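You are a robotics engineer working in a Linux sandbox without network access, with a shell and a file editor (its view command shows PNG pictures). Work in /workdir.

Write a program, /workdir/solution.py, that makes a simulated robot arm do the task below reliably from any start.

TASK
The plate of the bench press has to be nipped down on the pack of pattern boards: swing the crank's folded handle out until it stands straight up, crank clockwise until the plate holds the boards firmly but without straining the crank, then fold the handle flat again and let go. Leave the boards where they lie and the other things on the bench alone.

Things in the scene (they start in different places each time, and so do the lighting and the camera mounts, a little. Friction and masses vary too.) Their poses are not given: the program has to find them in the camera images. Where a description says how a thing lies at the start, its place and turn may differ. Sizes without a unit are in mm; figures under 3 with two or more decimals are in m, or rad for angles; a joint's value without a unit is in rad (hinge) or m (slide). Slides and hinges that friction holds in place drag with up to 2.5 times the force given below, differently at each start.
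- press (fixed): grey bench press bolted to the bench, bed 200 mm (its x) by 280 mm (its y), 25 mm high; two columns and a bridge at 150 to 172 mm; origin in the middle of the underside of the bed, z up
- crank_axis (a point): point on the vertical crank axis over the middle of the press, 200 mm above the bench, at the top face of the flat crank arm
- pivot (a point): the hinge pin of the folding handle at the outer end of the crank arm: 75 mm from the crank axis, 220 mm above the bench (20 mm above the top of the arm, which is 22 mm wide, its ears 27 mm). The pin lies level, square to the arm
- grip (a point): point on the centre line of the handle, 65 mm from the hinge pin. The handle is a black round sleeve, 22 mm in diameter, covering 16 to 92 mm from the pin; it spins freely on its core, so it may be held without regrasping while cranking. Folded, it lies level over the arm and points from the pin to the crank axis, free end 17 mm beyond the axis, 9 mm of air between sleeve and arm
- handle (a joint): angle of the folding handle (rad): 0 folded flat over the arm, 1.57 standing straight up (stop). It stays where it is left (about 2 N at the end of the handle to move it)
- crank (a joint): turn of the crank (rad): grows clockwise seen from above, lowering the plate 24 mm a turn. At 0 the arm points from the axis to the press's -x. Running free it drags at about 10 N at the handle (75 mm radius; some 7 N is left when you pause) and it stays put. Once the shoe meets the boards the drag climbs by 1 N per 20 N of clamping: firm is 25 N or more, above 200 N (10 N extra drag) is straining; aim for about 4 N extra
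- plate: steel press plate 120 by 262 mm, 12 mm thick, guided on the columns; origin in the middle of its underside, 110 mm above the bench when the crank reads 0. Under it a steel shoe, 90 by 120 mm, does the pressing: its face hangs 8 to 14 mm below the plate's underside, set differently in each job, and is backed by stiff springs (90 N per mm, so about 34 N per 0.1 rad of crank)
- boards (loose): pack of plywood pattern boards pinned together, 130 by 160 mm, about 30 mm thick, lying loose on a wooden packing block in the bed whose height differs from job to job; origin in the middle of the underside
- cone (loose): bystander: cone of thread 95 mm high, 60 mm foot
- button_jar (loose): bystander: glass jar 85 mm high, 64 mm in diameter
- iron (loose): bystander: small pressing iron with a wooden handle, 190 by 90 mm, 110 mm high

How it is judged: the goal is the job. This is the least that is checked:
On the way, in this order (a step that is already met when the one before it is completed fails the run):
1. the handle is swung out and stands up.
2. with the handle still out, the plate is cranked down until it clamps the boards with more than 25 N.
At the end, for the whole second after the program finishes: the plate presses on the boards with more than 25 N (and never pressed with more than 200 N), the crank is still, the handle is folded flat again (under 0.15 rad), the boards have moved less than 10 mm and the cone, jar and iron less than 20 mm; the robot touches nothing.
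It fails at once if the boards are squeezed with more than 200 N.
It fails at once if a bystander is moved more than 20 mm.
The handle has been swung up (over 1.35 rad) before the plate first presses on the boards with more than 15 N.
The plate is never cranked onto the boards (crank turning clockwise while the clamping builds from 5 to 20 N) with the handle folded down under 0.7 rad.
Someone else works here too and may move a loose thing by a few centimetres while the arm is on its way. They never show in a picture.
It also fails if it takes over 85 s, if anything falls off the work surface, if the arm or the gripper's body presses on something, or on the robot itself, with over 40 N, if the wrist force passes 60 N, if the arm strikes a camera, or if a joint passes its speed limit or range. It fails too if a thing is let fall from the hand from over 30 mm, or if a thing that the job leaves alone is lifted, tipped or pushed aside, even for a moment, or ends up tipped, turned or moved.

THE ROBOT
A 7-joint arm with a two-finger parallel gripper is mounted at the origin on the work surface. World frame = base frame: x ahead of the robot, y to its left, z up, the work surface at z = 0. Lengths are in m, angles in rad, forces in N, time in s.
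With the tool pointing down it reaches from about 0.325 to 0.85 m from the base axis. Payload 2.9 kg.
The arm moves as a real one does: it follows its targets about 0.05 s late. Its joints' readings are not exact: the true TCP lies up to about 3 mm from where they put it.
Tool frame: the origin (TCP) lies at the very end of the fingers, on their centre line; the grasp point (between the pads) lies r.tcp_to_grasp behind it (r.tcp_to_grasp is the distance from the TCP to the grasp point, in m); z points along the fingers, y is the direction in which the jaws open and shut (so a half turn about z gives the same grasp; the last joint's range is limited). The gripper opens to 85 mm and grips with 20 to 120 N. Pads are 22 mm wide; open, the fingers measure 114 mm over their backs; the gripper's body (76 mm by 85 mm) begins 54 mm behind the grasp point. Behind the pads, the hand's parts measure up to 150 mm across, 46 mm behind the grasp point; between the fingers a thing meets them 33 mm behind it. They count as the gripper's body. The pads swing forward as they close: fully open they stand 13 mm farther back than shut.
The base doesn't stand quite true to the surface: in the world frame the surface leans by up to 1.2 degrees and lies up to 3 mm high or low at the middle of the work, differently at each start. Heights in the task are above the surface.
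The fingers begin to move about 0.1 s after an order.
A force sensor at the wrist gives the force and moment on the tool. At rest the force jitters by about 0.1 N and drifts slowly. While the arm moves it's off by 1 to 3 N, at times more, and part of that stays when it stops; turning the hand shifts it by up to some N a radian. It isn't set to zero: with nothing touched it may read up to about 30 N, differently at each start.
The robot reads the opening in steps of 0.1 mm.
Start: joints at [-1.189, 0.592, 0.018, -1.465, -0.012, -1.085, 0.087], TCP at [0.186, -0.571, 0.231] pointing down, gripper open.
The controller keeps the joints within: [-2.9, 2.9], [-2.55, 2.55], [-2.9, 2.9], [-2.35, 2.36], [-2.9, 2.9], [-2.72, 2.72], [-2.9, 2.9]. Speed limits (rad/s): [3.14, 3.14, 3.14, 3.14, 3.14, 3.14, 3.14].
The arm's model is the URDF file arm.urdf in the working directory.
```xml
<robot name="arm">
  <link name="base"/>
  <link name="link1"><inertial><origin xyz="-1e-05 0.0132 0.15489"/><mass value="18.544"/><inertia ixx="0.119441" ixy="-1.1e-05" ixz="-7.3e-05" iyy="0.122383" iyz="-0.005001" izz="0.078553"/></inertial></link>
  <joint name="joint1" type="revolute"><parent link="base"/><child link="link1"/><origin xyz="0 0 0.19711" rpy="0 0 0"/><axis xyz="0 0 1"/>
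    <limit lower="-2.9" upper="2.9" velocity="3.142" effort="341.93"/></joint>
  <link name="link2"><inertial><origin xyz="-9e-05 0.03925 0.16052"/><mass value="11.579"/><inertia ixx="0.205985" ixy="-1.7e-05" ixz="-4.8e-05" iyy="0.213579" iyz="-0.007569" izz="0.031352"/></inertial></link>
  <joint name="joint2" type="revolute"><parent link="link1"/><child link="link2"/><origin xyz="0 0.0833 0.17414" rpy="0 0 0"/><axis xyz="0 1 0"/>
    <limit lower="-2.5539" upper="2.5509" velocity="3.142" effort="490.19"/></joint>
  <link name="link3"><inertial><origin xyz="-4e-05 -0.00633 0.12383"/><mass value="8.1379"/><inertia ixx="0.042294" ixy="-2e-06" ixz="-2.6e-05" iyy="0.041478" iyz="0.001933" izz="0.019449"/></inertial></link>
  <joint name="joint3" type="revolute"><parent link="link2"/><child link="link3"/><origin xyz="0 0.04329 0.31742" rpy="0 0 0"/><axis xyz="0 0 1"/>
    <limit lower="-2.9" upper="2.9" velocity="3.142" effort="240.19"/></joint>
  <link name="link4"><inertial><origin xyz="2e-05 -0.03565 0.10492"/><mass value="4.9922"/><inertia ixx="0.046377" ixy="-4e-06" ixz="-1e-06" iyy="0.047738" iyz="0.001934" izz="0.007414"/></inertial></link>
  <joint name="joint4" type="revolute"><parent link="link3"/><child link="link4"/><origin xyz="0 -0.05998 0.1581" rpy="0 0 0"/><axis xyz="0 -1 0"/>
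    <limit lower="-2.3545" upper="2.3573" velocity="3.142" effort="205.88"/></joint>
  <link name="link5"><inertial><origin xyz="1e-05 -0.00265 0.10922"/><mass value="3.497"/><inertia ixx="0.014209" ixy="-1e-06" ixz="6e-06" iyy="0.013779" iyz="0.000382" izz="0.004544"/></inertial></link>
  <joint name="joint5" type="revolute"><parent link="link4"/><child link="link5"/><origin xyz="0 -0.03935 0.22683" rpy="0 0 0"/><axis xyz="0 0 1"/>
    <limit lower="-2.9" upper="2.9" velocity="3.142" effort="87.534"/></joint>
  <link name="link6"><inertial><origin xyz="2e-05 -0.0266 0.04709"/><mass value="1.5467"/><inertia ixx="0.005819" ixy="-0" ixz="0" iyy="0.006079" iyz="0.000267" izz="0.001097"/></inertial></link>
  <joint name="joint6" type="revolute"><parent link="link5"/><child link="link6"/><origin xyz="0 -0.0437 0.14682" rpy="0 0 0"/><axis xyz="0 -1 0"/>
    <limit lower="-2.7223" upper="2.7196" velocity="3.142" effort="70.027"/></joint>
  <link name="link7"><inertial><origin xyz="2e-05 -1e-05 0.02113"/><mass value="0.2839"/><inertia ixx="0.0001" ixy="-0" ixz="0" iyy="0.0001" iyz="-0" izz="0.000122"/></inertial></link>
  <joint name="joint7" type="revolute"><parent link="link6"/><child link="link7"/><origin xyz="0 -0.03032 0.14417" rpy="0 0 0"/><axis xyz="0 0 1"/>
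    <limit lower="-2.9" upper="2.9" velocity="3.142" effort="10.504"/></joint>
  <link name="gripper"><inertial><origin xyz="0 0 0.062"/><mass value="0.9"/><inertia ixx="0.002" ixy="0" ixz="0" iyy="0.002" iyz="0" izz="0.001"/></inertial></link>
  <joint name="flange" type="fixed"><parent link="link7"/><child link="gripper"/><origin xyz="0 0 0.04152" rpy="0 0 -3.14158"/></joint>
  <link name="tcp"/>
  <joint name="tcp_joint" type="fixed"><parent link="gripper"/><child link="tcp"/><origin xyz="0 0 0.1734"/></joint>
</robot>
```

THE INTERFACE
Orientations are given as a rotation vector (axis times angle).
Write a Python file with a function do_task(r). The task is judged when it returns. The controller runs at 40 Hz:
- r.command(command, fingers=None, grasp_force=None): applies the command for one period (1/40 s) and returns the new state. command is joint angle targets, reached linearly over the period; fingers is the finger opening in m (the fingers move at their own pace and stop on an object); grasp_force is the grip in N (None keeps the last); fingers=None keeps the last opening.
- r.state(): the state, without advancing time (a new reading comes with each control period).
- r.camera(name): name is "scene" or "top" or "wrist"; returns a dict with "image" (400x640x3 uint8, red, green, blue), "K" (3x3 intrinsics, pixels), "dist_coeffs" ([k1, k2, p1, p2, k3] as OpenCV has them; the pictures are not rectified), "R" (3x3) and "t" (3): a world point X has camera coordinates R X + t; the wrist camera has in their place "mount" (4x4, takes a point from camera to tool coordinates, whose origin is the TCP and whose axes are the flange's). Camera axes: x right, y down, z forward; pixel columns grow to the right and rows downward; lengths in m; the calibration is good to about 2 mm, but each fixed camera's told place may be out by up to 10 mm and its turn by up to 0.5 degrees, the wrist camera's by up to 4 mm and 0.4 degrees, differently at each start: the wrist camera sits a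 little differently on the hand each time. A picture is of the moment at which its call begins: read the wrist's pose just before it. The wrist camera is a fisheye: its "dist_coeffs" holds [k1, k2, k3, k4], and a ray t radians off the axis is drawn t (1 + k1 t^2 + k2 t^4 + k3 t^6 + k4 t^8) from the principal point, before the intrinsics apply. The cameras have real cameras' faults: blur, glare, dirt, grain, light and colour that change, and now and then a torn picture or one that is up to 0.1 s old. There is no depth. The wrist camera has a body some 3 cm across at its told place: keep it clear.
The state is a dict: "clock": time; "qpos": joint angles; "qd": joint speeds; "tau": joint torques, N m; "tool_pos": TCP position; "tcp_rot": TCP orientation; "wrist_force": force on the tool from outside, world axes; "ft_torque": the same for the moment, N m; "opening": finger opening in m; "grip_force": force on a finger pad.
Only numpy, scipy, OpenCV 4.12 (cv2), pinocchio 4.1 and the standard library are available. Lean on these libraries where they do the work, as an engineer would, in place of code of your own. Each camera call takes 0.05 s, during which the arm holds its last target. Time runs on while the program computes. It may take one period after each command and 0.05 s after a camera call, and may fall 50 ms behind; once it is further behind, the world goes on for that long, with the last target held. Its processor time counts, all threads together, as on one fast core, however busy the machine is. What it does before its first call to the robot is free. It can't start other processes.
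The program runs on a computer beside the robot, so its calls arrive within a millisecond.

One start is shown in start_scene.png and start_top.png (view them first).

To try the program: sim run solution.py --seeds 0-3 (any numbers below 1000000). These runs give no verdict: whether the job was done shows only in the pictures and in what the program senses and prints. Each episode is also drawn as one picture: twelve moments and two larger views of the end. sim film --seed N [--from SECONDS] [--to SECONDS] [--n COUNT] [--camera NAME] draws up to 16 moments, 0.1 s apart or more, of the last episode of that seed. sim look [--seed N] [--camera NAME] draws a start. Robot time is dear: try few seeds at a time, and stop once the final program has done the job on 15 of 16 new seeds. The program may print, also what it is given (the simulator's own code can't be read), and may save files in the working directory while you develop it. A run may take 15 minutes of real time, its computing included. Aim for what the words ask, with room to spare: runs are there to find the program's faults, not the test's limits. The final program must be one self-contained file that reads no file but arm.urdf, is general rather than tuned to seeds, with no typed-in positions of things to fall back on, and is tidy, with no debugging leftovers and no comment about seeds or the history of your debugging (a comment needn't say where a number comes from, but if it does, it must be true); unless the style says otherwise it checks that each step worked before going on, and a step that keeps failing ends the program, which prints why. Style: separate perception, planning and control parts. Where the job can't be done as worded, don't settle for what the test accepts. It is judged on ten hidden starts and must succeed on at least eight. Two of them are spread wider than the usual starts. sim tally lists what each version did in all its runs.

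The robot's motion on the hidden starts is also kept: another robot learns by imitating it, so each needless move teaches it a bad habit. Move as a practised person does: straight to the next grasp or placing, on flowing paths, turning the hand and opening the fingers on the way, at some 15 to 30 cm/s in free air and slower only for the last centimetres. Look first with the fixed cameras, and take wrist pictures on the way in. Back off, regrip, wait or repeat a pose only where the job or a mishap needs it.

View /workdir/start_scene.png

View /workdir/start_top.png

```bash
cd /workdir; ls -la; sim --help; sim run --help; sim film --help; sim look --help; nproc; python3 -c "import matplotlib; print('mpl')"
```

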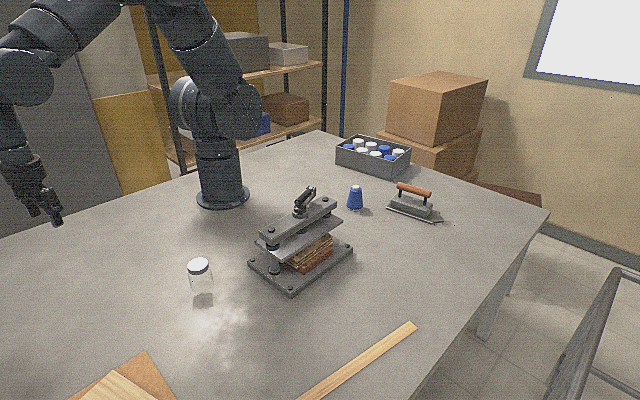

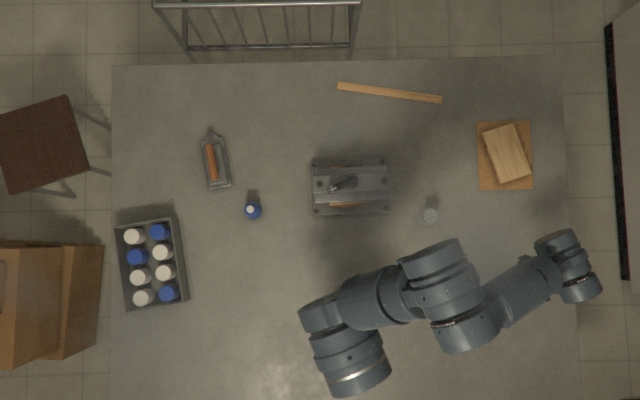

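```text
total 880
drwxr-xr-x  3 agent agent   4096 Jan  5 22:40 .
drwxr-xr-x 23 root  root    4096 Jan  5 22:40 ..
-rw-r--r--  1 agent agent   3506 Jan  1  1970 arm.urdf
drwxr-xr-x  2 agent agent   4096 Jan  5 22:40 pics
-rw-r--r--  1 agent agent 560025 Jan  1  1970 start_scene.png
-rw-r--r--  1 agent agent 320325 Jan  1  1970 start_top.png
usage: sim [-h] {run,look,film,tally} ...

positional arguments:
  {run,look,film,tally}

options:
  -h, --help            show this help message and exit
usage: sim run [-h] [--seeds SEEDS] [--film] program

positional arguments:
  program

options:
  -h, --help     show this help message and exit
  --seeds SEEDS
  --film
usage: sim film [-h] [--seed SEED] [--from START] [--to STOP] [--n N]
                [--camera CAMERA]

options:
  -h, --help       show this help message and exit
  --seed SEED
  --from START
  --to STOP
  --n N
  --camera CAMERA
usage: sim look [-h] [--seed SEED] [--camera CAMERA]

options:
  -h, --help       show this help message and exit
  --seed SEED
  --camera CAMERA
4
Traceback (most recent call last):
  File "<string>", line 1, in <module>
    import matplotlib; print('mpl')
    ^^^^^^^^^^^^^^^^^
ModuleNotFoundError: No module named 'matplotlib'
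```

```bash
cd /workdir; ls pics; sim tally; for s in 1 2 3; do sim look --seed $s; done; sim look --seed 1 --camera wrist; ls pics; python3 -c "import cv2,pinocchio,scipy;print(cv2.__version__,scipy.__version__)"
```

```text
no runs yet
picture: /workdir/pics/look_1.png
picture: /workdir/pics/look_2.png
picture: /workdir/pics/look_3.png
picture: /workdir/pics/look_4.png
look_1.png
look_2.png
look_3.png
look_4.png
4.12.0 1.16.1
```

View /workdir/pics/look_1.png

View /workdir/pics/look_2.png

View /workdir/pics/look_4.png

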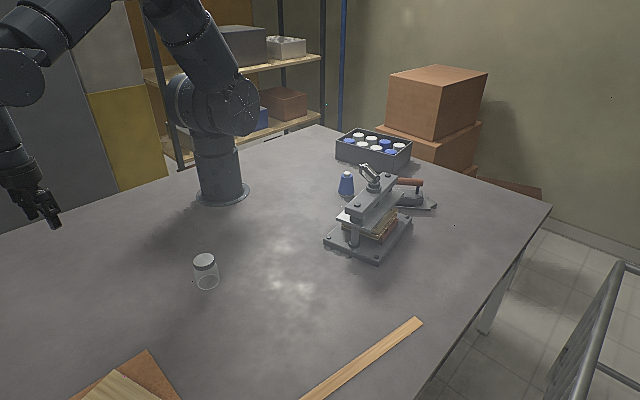

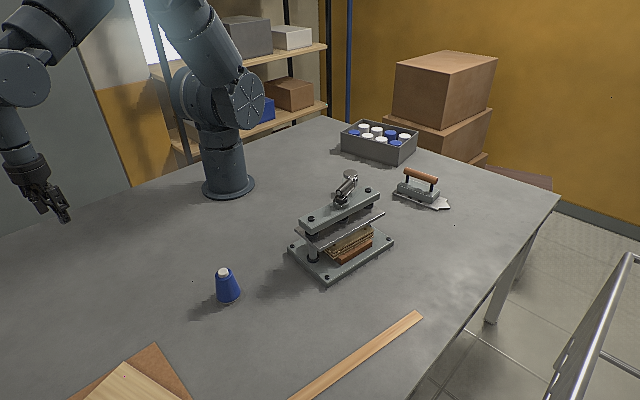

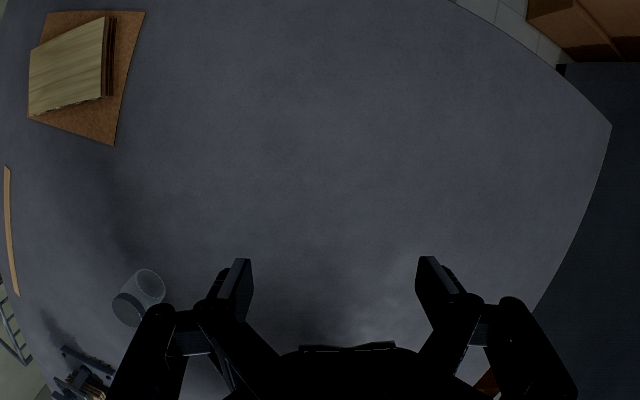

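```bash
cd /workdir; mkdir -p dev data; cat > dev/grab.py <<'E'
import pickle, time, numpy as np
def do_task(r):
    d={'state':r.state()}
    for n in ('scene','top','wrist'):
        d[n]=[r.camera(n) for _ in range(2)]
    np.set_printoptions(precision=4,suppress=True)
    for n in ('scene','top','wrist'):
        print(n,{k:v for k,v in d[n][0].items() if k!='image'})
    print(d['state'], r.tcp_to_grasp, [a for a in dir(r) if a[0]!='_'])
    pickle.dump(d,open('/workdir/data/g_%d.pkl'%time.time_ns(),'wb'))
E
sim run dev/grab.py --seeds 0-1; ls data pics
```

```text
seed 0: ran (1.6 s)
  peaks (forces smoothed over 0.04 s; joint_speed as a share of its limit): {'wrist_N': 0.18, 'joint_speed': 0.0}
  printed:
    scene {'K': array([[344.6667,   0.    , 319.5   ],
           [  0.    , 344.6667, 199.5   ],
           [  0.    ,   0.    ,   1.    ]]), 'dist_coeffs': array([-0.,  0.,  0.,  0.,  0.]), 'R': array([[ 0.7094,  0.7047,  0.0101],
           [ 0.3949, -0.3855, -0.834 ],
           [-0.5838,  0.5956, -0.5517]]), 't': array([-0.3864, -0.0373,  1.4235])}
    top {'K': array([[510.3333,   0.    , 319.5   ],
           [  0.    , 510.3333, 197.3889],
           [  0.    ,   0.    ,   1.    ]]), 'dist_coeffs': array([0.0297, 0.    , 0.    , 0.    , 0.    ]), 'R': array([[-0.0102, -0.9999, -0.0106],
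           [-0.9967,  0.011 , -0.081 ],
           [ 0.0811,  0.0098, -0.9967]]), 't': array([0.0591, 0.4999, 1.8569])}
    wrist {'K': array([[298.56 ,   0.   , 316.316],
           [  0.   , 298.7  , 200.844],
           [  0.   ,   0.   ,   1.   ]]), 'dist_coeffs': array([-0.0221, -0.0004, -0.0007, -0.0003]), 'mount': array([[-0.0011, -0.9518, -0.3068,  0.0793],
           [ 1.    , -0.0011, -0.0001, -0.0125],
           [-0.0003, -0.3068,  0.9518, -0.1423],
           [ 0.    ,  0.    ,  0.    ,  1.    ]])}
    {'clock': 0.0, 'qpos': array([-1.1893,  0.592 ,  0.0199, -1.4713, -0.0105, -1.0849,  0.0872]), 'qd': array([-0.0071, -0.0016, -0.0054,  0.0002, -0.0002,  0.0027,  0.0003]), 'tau': array([  -0.9363, -125.9607,   -6.9288,   22.7879,   -1.8083,   -0.067 ,
              0.0183]), 'tool_pos': array([ 0.1858, -0.567 ,  0.2289]), 'tcp_rot': array([-2.5391,  1.8416,  0.0073]), 'wrist_force': array([  6.642 ,  12.8042, -21.4495]), 'ft_torque': array([ 0.4238, -0.0248,  0.1142]), 'grip_force': 0.0, 'opening': 0.085392} 0.0187 ['PlanningError', 'camera', 'command', 'state', 'tcp_to_grasp']
seed 1: ran (1.6 s)
  peaks (forces smoothed over 0.04 s; joint_speed as a share of its limit): {'wrist_N': 0.32, 'joint_speed': 0.0}
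  printed:
    scene {'K': array([[344.6667,   0.    , 319.5   ],
           [  0.    , 344.6667, 199.5   ],
           [  0.    ,   0.    ,   1.    ]]), 'dist_coeffs': array([-0.,  0.,  0.,  0.,  0.]), 'R': array([[ 0.7194,  0.6946, -0.0032],
           [ 0.3599, -0.3766, -0.8536],
           [-0.5941,  0.613 , -0.5209]]), 't': array([-0.3977, -0.0286,  1.4134])}
    top {'K': array([[510.3333,   0.    , 319.5   ],
           [  0.    , 510.3333, 197.3889],
           [  0.    ,   0.    ,   1.    ]]), 'dist_coeffs': array([0.0297, 0.    , 0.    , 0.    , 0.    ]), 'R': array([[-0.0201, -0.9998, -0.0052],
           [-0.9973,  0.0204, -0.0712],
           [ 0.0713,  0.0037, -0.9974]]), 't': array([0.0877, 0.4904, 1.8788])}
    wrist {'K': array([[298.56 ,   0.   , 316.316],
           [  0.   , 298.7  , 200.844],
           [  0.   ,   0.   ,   1.   ]]), 'dist_coeffs': array([-0.0221, -0.0004, -0.0007, -0.0003]), 'mount': array([[-0.0011, -0.9518, -0.3068,  0.0793],
           [ 1.    , -0.0011, -0.0001, -0.0125],
           [-0.0003, -0.3068,  0.9518, -0.1423],
           [ 0.    ,  0.    ,  0.    ,  1.    ]])}
    {'clock': 0.0, 'qpos': array([-1.1896,  0.6019,  0.0198, -1.4646, -0.0105, -1.0849,  0.0872]), 'qd': array([-0.0092, -0.0042, -0.0051,  0.0041, -0.0009,  0.0007,  0.0005]), 'tau': array([  0.9836, -81.9858,  -6.6371,  39.371 ,  -1.7256,  -0.0875,
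             0.018 ]), 'tool_pos': array([ 0.1864, -0.5691,  0.2252]), 'tcp_rot': array([-2.5372,  1.8411,  0.0115]), 'wrist_force': array([  1.9173, -12.1794,  -5.5303]), 'ft_torque': array([ 0.0321, -0.0171,  0.0298]), 'grip_force': 0.0, 'opening': 0.085392} 0.0187 ['PlanningError', 'camera', 'command', 'state', 'tcp_to_grasp']
2 run
data:
g_1799215487216557550.pkl
g_1799215488885484059.pkl

pics:
look_1.png
look_2.png
look_3.png
look_4.png
```

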